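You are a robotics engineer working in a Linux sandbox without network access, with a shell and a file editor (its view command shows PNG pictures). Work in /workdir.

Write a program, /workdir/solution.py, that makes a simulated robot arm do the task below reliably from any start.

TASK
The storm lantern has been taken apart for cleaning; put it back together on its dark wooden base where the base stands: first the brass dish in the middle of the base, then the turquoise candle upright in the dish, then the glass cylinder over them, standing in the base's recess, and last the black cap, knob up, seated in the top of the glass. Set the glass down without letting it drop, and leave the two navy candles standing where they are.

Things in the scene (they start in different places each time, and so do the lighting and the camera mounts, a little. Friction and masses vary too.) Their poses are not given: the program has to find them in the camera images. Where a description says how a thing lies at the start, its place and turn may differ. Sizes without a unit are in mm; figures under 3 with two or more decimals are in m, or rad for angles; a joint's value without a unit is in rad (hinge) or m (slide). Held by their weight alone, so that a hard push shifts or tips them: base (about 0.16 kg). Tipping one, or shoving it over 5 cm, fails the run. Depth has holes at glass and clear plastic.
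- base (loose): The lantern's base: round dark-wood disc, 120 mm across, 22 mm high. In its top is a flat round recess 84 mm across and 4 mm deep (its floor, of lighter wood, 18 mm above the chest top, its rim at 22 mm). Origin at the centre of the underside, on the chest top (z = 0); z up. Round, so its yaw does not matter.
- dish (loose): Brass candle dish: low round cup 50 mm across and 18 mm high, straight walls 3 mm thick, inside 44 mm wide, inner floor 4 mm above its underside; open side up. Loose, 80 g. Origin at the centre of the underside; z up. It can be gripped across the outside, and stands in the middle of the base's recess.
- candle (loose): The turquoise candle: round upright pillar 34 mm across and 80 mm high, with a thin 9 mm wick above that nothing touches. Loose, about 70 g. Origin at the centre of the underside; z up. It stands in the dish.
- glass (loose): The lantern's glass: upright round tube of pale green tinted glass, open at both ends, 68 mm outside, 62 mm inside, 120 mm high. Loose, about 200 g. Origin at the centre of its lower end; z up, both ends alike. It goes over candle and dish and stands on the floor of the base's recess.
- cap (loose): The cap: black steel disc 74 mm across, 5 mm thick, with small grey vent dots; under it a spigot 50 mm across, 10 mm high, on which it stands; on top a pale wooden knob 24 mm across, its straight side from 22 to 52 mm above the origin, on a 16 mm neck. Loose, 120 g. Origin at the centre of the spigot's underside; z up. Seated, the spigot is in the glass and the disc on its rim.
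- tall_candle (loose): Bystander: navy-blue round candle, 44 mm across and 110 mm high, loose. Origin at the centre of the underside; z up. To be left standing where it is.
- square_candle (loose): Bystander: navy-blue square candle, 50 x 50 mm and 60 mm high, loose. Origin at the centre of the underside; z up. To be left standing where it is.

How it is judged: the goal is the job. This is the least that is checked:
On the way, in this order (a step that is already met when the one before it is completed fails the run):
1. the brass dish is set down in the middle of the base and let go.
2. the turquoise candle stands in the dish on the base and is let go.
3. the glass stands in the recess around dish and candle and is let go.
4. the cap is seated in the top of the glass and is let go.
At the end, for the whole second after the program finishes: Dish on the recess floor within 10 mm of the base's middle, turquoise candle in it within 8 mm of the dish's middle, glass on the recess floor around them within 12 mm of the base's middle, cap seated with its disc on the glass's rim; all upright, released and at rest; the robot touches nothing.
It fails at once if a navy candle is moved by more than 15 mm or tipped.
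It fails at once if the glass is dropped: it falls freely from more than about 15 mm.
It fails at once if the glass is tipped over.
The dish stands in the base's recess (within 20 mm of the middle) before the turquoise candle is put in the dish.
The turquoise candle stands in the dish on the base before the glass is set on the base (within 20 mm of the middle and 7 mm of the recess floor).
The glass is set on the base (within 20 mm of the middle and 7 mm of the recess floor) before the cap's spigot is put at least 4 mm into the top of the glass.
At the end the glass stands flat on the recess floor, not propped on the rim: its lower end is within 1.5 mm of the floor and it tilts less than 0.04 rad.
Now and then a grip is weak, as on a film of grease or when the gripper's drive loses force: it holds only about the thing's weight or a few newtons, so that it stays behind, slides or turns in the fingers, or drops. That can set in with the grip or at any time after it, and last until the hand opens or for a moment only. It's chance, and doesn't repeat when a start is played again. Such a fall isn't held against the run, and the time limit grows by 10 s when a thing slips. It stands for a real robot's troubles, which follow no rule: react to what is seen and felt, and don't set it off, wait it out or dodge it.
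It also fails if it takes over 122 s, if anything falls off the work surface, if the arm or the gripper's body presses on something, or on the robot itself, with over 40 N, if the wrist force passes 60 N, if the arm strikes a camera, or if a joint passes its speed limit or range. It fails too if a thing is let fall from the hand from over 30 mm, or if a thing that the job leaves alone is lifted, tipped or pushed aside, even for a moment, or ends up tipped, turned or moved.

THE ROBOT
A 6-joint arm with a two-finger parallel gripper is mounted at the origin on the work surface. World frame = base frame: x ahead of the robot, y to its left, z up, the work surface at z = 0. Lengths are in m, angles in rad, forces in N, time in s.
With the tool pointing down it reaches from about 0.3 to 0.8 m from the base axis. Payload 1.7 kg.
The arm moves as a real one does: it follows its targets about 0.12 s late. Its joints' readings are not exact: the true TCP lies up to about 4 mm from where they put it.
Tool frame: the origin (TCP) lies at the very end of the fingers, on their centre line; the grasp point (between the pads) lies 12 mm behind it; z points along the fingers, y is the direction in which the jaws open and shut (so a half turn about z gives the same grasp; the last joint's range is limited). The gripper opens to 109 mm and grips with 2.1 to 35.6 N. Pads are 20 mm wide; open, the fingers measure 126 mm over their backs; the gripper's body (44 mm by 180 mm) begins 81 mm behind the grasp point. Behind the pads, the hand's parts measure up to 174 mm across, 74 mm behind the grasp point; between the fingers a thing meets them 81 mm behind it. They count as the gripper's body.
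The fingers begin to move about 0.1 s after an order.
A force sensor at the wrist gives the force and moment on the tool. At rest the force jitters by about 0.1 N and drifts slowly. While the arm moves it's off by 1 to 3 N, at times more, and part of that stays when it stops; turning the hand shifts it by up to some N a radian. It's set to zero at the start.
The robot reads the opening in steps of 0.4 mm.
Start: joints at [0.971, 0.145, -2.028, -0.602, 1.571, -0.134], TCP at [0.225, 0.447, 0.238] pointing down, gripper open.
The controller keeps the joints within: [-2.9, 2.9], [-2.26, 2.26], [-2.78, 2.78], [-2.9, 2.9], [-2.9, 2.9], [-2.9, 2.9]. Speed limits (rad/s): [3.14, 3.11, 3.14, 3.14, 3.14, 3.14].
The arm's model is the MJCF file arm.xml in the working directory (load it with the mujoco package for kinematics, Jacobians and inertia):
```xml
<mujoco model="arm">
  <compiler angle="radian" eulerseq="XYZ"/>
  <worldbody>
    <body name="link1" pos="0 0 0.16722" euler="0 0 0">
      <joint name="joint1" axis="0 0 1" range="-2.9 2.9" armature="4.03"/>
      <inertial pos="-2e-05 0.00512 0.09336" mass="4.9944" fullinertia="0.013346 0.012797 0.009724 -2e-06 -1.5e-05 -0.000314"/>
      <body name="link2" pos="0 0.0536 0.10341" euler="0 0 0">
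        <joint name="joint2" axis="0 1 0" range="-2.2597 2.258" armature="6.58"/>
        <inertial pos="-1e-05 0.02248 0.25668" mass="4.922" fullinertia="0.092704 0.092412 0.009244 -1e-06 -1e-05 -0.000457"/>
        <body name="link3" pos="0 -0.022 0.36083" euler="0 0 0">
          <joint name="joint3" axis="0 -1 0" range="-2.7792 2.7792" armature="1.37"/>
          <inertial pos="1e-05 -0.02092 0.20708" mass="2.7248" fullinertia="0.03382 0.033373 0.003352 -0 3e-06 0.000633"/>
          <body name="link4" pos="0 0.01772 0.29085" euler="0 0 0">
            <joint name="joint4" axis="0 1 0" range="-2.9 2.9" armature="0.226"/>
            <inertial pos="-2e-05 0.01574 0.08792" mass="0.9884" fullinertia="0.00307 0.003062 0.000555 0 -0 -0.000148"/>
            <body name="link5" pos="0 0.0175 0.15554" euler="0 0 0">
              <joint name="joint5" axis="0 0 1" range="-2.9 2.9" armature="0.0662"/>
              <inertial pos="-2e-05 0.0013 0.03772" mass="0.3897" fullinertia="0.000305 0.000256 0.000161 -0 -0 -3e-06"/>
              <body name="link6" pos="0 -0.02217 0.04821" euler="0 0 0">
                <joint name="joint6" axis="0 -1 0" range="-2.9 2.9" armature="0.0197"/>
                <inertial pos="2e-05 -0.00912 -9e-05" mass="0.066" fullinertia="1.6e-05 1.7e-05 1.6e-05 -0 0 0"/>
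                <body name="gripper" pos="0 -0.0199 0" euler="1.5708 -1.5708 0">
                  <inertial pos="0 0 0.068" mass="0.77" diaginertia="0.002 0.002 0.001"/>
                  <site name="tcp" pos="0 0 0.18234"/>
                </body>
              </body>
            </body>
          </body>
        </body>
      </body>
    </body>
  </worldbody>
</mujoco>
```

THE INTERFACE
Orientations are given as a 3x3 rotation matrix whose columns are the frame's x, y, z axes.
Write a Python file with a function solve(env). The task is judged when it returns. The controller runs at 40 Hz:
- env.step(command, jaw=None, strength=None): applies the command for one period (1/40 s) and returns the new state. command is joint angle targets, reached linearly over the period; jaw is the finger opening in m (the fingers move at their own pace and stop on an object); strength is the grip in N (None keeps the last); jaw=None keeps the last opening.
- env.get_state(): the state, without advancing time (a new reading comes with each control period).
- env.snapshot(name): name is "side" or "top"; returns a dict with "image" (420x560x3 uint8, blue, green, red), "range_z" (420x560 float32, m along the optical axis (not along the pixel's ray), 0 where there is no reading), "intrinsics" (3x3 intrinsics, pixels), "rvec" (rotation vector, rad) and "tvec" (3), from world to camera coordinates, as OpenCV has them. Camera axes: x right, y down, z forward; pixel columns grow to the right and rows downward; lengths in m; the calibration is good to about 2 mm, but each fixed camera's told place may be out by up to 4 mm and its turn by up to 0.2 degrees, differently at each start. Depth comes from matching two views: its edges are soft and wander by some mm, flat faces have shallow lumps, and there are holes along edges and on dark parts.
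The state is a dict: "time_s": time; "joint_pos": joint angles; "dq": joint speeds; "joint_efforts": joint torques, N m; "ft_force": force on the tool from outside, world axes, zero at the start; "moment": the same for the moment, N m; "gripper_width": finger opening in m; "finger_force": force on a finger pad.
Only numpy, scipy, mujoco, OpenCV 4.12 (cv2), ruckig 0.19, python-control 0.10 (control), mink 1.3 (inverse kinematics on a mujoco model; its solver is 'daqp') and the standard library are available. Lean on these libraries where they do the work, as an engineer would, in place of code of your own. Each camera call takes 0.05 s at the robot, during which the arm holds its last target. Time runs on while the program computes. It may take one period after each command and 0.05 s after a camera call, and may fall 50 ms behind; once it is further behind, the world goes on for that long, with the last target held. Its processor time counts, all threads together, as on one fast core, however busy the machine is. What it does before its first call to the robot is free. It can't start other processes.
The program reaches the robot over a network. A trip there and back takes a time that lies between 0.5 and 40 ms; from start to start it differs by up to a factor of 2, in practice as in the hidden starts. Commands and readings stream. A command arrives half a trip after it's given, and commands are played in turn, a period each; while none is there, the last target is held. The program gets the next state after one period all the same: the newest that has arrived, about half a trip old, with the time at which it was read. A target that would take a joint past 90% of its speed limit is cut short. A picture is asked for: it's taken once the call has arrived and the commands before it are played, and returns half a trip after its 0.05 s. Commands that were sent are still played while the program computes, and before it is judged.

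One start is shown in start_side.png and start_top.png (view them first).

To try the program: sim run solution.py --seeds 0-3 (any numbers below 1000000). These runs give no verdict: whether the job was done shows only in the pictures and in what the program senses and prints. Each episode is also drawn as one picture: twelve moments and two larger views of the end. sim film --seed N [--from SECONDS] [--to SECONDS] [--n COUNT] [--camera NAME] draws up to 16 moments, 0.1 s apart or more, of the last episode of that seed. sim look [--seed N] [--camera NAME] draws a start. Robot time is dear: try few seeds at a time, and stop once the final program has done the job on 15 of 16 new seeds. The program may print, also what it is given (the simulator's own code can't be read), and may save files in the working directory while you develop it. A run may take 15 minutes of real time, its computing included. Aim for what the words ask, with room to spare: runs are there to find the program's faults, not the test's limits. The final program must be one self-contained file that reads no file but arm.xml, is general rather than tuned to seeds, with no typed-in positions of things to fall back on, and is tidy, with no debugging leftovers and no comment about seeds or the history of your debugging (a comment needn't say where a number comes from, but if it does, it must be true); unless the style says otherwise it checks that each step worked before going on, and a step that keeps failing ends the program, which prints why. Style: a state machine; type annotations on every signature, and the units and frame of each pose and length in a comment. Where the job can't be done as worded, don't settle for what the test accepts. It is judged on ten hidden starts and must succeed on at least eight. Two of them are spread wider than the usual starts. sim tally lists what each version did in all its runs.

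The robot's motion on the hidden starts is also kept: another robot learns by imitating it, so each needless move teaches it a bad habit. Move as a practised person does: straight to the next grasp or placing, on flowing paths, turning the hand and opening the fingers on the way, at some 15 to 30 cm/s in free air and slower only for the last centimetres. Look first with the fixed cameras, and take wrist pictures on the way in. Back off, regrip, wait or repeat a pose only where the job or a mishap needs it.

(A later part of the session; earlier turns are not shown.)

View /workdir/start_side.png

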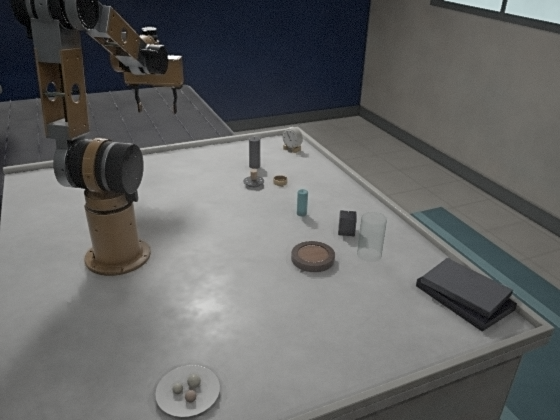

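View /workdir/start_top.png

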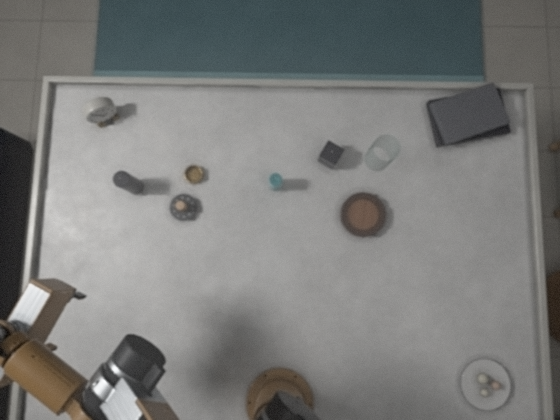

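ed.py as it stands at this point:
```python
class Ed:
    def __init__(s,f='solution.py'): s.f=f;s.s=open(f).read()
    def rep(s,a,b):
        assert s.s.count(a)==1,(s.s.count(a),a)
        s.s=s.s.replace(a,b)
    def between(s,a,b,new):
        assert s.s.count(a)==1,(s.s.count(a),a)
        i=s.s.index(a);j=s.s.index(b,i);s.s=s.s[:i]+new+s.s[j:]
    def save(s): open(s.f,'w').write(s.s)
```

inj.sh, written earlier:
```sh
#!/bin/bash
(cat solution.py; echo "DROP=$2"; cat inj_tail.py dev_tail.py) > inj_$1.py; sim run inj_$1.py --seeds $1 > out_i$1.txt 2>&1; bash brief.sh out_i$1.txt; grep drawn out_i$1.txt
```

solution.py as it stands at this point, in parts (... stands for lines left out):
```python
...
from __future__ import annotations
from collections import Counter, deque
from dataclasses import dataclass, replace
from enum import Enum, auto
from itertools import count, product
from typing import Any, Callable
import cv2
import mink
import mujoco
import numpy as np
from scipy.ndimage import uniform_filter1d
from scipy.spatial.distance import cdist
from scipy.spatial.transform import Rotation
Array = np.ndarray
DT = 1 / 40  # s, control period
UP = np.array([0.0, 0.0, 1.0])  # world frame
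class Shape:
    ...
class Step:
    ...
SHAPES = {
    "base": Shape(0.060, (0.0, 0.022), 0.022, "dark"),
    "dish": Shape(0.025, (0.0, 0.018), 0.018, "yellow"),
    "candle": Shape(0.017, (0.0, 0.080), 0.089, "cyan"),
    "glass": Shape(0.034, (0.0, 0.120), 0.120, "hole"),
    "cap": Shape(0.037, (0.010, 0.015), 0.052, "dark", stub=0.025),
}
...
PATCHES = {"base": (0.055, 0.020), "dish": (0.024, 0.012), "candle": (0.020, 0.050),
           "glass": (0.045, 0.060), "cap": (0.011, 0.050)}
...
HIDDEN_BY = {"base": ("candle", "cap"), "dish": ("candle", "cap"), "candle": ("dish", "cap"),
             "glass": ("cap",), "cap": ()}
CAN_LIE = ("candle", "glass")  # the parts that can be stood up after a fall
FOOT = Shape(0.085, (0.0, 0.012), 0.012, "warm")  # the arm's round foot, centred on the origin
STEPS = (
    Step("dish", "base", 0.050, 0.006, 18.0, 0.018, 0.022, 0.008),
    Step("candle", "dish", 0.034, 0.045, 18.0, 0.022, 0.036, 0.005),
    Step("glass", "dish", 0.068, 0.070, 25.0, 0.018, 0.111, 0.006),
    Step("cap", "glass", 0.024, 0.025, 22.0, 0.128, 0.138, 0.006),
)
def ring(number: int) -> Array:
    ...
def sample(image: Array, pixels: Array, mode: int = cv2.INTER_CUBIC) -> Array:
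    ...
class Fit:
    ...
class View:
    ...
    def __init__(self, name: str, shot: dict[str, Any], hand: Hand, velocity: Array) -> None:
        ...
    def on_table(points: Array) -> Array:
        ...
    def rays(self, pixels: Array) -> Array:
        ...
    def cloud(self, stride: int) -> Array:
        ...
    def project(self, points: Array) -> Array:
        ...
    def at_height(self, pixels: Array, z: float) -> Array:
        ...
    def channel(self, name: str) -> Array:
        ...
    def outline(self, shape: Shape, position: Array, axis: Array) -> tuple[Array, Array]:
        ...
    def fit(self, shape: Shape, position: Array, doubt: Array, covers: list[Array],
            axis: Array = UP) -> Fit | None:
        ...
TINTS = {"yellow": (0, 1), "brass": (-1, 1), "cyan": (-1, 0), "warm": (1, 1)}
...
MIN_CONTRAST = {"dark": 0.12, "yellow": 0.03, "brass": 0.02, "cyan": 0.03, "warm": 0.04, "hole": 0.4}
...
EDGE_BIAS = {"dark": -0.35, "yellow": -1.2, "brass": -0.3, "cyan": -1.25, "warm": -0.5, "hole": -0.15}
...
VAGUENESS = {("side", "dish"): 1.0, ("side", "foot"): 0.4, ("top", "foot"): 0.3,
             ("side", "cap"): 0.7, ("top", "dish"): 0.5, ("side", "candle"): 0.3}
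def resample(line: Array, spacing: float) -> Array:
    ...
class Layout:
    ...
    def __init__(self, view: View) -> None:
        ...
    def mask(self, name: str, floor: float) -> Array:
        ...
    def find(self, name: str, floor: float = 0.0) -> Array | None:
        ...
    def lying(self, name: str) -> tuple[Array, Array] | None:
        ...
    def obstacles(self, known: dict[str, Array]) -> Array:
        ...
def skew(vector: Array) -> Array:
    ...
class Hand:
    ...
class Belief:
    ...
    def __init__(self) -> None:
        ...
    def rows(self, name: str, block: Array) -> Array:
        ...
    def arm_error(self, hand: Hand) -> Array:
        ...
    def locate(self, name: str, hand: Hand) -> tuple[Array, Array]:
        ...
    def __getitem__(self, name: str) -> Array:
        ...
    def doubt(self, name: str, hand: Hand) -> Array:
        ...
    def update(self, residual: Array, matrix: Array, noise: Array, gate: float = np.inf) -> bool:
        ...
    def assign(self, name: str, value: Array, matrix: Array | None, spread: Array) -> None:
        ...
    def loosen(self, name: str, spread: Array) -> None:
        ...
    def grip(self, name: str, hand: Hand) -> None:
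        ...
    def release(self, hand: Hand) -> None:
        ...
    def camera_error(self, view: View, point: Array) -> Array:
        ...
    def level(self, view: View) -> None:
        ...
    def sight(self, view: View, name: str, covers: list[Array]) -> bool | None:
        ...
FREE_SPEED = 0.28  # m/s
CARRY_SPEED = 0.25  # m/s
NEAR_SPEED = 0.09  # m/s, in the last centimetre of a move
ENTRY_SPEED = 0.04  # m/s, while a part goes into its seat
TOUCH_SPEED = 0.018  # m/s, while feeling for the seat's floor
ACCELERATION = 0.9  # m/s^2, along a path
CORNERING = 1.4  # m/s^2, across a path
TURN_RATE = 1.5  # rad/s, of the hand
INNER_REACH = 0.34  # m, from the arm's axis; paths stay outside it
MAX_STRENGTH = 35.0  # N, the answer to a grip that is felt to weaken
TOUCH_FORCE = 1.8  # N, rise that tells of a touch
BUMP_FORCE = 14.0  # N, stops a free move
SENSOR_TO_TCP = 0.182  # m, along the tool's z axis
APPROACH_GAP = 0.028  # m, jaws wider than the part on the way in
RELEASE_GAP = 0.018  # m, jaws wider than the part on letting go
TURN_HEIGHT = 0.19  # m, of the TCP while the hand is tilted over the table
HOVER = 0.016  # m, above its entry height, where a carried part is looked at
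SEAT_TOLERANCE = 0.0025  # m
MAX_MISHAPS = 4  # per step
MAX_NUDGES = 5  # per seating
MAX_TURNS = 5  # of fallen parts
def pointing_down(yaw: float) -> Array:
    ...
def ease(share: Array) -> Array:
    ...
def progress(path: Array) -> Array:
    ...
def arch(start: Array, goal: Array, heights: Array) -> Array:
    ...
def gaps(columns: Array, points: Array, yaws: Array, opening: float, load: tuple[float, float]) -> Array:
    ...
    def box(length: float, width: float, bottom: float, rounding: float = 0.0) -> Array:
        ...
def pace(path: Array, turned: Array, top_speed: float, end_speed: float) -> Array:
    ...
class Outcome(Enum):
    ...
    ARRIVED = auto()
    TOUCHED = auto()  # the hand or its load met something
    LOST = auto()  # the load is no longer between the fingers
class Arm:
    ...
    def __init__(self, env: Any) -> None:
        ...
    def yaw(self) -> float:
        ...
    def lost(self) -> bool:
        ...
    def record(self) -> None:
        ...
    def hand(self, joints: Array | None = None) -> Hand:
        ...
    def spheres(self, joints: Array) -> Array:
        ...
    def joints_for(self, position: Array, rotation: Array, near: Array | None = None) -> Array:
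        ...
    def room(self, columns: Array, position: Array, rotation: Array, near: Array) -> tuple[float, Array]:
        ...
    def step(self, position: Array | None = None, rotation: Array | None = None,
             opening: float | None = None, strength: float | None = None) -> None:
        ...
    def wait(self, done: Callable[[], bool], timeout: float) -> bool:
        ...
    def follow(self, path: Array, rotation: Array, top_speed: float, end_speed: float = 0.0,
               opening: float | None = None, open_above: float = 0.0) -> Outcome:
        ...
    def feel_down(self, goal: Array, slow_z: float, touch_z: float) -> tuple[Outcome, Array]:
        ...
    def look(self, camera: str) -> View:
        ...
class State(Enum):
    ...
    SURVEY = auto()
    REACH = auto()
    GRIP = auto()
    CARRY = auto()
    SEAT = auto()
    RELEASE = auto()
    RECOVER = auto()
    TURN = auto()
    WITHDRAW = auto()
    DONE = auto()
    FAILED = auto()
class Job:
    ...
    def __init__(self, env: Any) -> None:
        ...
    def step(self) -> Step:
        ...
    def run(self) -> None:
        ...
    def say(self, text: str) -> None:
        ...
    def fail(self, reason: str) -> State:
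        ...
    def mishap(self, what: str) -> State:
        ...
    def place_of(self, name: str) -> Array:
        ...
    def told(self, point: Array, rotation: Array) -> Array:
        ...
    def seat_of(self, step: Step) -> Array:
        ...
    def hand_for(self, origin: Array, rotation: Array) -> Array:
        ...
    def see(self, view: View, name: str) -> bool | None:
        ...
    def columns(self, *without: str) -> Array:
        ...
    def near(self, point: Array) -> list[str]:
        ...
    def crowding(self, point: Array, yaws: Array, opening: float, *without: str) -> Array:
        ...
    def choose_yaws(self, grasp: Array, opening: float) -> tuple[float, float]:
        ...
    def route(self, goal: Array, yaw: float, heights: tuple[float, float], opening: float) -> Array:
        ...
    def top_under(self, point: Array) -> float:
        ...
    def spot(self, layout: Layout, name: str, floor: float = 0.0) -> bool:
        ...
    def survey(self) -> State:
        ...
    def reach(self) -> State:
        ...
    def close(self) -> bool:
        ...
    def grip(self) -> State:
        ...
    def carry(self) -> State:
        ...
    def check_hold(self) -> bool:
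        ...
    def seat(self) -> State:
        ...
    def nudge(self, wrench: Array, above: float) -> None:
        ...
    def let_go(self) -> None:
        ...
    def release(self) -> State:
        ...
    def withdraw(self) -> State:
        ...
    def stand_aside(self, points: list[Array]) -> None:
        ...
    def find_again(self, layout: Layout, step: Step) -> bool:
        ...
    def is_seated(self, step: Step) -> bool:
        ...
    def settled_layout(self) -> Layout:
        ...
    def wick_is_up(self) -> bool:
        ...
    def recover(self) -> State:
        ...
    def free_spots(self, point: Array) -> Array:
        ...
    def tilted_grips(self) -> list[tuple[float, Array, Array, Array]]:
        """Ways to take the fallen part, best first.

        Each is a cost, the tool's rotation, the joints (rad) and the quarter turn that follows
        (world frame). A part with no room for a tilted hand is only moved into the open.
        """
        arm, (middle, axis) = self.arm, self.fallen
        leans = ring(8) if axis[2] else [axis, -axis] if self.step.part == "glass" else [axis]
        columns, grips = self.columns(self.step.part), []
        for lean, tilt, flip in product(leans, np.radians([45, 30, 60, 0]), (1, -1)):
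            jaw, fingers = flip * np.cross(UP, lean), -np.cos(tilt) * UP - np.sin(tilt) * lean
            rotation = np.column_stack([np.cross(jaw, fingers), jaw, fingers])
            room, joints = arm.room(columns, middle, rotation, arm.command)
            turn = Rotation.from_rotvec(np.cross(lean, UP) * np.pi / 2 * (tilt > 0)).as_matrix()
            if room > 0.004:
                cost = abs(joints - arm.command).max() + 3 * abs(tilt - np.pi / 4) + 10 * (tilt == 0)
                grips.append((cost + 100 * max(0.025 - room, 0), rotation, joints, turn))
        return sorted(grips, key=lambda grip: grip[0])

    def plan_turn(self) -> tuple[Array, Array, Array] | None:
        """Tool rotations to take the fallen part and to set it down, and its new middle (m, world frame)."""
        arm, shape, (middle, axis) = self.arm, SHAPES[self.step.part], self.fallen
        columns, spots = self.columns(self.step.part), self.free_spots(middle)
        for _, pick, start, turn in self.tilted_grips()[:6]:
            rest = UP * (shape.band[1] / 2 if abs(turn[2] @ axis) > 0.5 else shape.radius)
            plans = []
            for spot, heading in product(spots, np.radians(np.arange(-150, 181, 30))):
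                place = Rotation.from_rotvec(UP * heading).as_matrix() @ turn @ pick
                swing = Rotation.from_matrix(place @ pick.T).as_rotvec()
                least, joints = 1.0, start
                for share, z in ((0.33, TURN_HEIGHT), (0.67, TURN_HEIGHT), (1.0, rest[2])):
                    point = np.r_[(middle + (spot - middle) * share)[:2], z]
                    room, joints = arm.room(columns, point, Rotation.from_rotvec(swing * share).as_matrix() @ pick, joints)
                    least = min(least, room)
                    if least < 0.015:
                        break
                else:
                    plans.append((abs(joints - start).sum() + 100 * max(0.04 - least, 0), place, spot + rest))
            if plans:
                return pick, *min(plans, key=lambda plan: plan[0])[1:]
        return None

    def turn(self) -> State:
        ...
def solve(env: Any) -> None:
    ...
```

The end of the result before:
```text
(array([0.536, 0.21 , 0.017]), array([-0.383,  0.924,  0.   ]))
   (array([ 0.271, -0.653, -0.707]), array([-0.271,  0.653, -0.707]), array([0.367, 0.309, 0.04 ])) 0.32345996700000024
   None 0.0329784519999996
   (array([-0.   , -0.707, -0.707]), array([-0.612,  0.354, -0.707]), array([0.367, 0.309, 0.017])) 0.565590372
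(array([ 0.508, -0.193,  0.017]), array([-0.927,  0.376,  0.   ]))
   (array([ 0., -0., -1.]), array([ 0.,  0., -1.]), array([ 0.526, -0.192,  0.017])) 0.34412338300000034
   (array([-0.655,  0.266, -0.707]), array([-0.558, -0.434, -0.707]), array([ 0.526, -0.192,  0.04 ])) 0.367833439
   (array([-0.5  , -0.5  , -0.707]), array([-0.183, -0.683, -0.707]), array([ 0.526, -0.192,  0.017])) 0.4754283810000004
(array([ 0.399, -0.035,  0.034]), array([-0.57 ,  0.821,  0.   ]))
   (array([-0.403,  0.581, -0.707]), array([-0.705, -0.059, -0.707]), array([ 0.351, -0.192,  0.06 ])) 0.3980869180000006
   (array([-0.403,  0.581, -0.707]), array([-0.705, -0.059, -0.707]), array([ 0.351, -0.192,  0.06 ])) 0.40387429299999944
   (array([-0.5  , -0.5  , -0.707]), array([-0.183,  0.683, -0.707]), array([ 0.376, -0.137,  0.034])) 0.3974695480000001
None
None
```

```bash
cd /workdir; python - <<'E'
from ed import Ed
e=Ed()
e.between('        leans = ring(8) if','        return sorted(grips','''        columns, grips = self.columns(self.step.part), []
        for lean, tilt, flip in product(ring(8) if axis[2] else (axis, -axis), np.radians([45, 30, 60, 0]), (1, -1)):
            jaw, fingers = flip * np.cross(UP, lean), -np.cos(tilt) * UP - np.sin(tilt) * lean
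            rotation = np.column_stack([np.cross(jaw, fingers), jaw, fingers])
            room, joints = arm.room(columns, middle, rotation, arm.command)
            tips = middle + np.outer([-0.5, 0.5], jaw) * (self.step.width + APPROACH_GAP)
            if room < 0.004 or (cdist(tips[:, :2], columns[:, :2]) < columns[:, 3] + 0.004).any():
                continue
            wick_down = self.step.part == "candle" and lean @ axis < -0.5
            cost = (abs(joints - arm.command).max() + 3 * abs(tilt - np.pi / 4) + 100 * max(0.025 - room, 0)
                    + 10 * (tilt == 0) + 20 * wick_down)
            turn = Rotation.from_rotvec(np.cross(lean, UP) * np.pi / 2 * (tilt > 0))
            grips.append((cost, rotation, joints, turn.as_matrix()))
''')
e.rep('''                    plans.append((abs(joints - start).sum() + 100 * max(0.04 - least, 0), place, spot + rest))
''','''                    outwards = place @ pick.T @ axis @ spot / np.linalg.norm(spot)  # eases a next turn
                    cost = abs(joints - start).sum() + 100 * max(0.04 - least, 0) - 4 * outwards
                    plans.append((cost, place, spot + rest))
''')
e.save()
E
./inj.sh 3-4 "{'candle':1.0}"; ./inj.sh 8 "{'glass':1.0,'cap':1.2}"
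```

```text
seed 3: stopped at 60.75 s: the program stopped with an error, or used up its computing time (60.75 s, 0.36 s of it while the program computed)
  peaks : {'wrist_N': 13.58, 'joint_speed': 0.82}
    Traceback (most recent call last):
      File "/workdir/inj_3-4.py", line 1301, in solve
        f=f'logs/{time.time_ns()}.pkl';pickle.dump((L.log,L.shots),open(f,'wb'));print('LOG',f)
                                       ~~~~~~~~~~~^^^^^^^^^^^^^^^^^^^^^^^^^^^^^^
    OSError: [Errno 27] File too large
        seat TOUCHED above -0.1 doubt 1.5 [-1.9266  0.1631 10.8773  0.0909  0.5064 -0.0043] [ 0.5075 -0.0784 -0.0977]
    [  7.75 s] the dish is set down, 0.5 mm from the middle of the base
    INJECT candle [0.5165 0.3417 0.1967]
        FALTER 12.10
    [ 12.55 s] the candle slipped out of the fingers
    12.55 RECOVER candle
    15.18 TURN candle
    [ 15.18 s] the candle is not upright; turning it
        turn [0.5698 0.2184 0.0184] [ 0.1711 -0.9853 -0.    ] [ 0.121  -0.6967 -0.7071] [ 0.4531 -0.5429 -0.7071] [0.4774 0.2927 0.04  ]
    22.00 RECOVER candle
        relief 0.005267673723151531
    24.57 TURN candle
    [ 24.57 s] the candle is not upright; turning it
        turn [0.4763 0.2942 0.04  ] [-0. -0. -1.] [-0.     -0.7071 -0.7071] [ 0.      0.7071 -0.7071] [0.3696 0.4207 0.017 ]
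    30.34 RECOVER candle
    33.08 TURN candle
    [ 33.08 s] the candle is not upright; turning it
        turn [0.3686 0.4207 0.017 ] [0.03   0.9995 0.    ] [-0.0212 -0.7068 -0.7071] [-0.3718 -0.6015 -0.7071] [0.4774 0.2927 0.04  ]
    39.57 RECOVER candle
        relief 0.03361495049932284
        seat TOUCHED above 1.4 doubt 1.4 [-1.562   0.8666  9.4601  0.1763  0.5613  0.002 ] [0.6944 0.036  1.4086]
    [ 48.55 s] the candle is set down, 1.5 mm from the middle of the dish
        seat TOUCHED above -0.2 doubt 1.3 [-1.9678  0.5312  9.3178  0.1849  0.62   -0.0022] [ 0.8811 -0.1237 -0.1684]
    [ 54.26 s] the glass is set down, 0.9 mm from the middle of the dish
        seat TOUCHED above -0.2 doubt 1.3 [-1.4809  1.2142  7.5098  0.0851  0.2542  0.0107] [ 0.5421 -0.0652 -0.1611]
    [ 59.95 s] the cap is set down, 0.6 mm from the middle of the glass
    [ 60.75 s] the lantern is assembled
    {'base': ([0., 0., 0.]), 'dish': ([ 0.4891, -1.8334, 18.0306]), 'candle': ([ 1.659 , -1.3998, 22.2633]), 'glass': ([ 1.2713, -0.9598, 17.8747]), 'cap': ([  1.8425,  -1.0059, 127.9893])} [ 0.5337 -0.0294  0.    ]
seed 4: ran (35.08 s, 0.14 s of it while the program computed)
  peaks : {'wrist_N': 10.07, 'joint_speed': 0.34}
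        seat TOUCHED above 0.3 doubt 1.5 [-2.0185 -1.5716 11.1886 -0.2085  0.4405 -0.0054] [-0.0749 -0.162   0.2838]
    [  7.38 s] the dish is set down, 1.4 mm from the middle of the base
        FALTER 11.44
    [ 11.99 s] the candle slipped out of the fingers
    11.99 RECOVER candle
    INJECT candle [ 0.6153 -0.3503  0.1351]
        seat TOUCHED above 0.4 doubt 1.5 [-2.0617 -1.1008  9.7855 -0.2786  0.4295 -0.0092] [0.5809 0.3496 0.3849]
    [ 18.85 s] the candle is set down, 0.8 mm from the middle of the dish
        seat TOUCHED above -0.2 doubt 1.3 [-0.8075 -0.8264  8.0063 -0.2073  0.3425 -0.0031] [ 0.7871  0.4395 -0.2208]
    [ 27.67 s] the glass is set down, 0.7 mm from the middle of the dish
        seat TOUCHED above -1.4 doubt 1.5 [-0.2148 -0.4377  7.0642 -0.1082  0.175  -0.0032] [ 0.5954  0.4019 -1.3649]
    [ 32.92 s] the cap is set down, 0.8 mm from the middle of the glass
    [ 33.73 s] the lantern is assembled
    {'base': ([0., 0., 0.]), 'dish': ([ 0.0602,  1.1849, 18.0913]), 'candle': ([ 0.3908,  2.1691, 21.9568]), 'glass': ([ 0.5918,  0.5602, 17.8921]), 'cap': ([  0.9663,   1.4652, 127.9202])} [0.3912 0.3092 0.    ]
    LOG logs/1799217378601930382.pkl
2 run
seed 3 drawn, picture: /workdir/pics/film_32_3.png
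seed 4 drawn, picture: /workdir/pics/film_32_4.png
seed 8: ran (28.36 s, 0.22 s of it while the program computed)
  peaks : {'wrist_N': 20.39, 'joint_speed': 0.61}
        seat TOUCHED above 0.1 doubt 1.5 [-2.0805 -0.2573  7.3938 -0.0182  0.3352  0.0065] [0.598  0.0727 0.1446]
    [  5.19 s] the dish is set down, 0.6 mm from the middle of the base
        seat TOUCHED above 0.3 doubt 1.6 [-2.4015  0.0822  7.9634  0.0285  0.4562  0.0098] [0.9959 0.1069 0.2748]
    [ 10.32 s] the candle is set down, 1.2 mm from the middle of the dish
    INJECT glass [ 0.4298 -0.184   0.1743]
        FALTER 14.73
    [ 15.18 s] the glass slipped out of the fingers
    15.18 RECOVER glass
    18.42 TURN glass
    [ 18.42 s] the glass is not upright; turning it
        turn [ 0.4037 -0.0351  0.034 ] [-0.5736  0.8192  0.    ] [-0.4056  0.5792 -0.7071] [-0.7044 -0.0616 -0.7071] [ 0.351  -0.1918  0.06  ]
    24.77 RECOVER glass
    [ 27.00 s] giving up: the dish is out of place under a later part
    LOG logs/1799217490639894329.pkl
1 run
seed 8 drawn, picture: /workdir/pics/film_33_8.png
```

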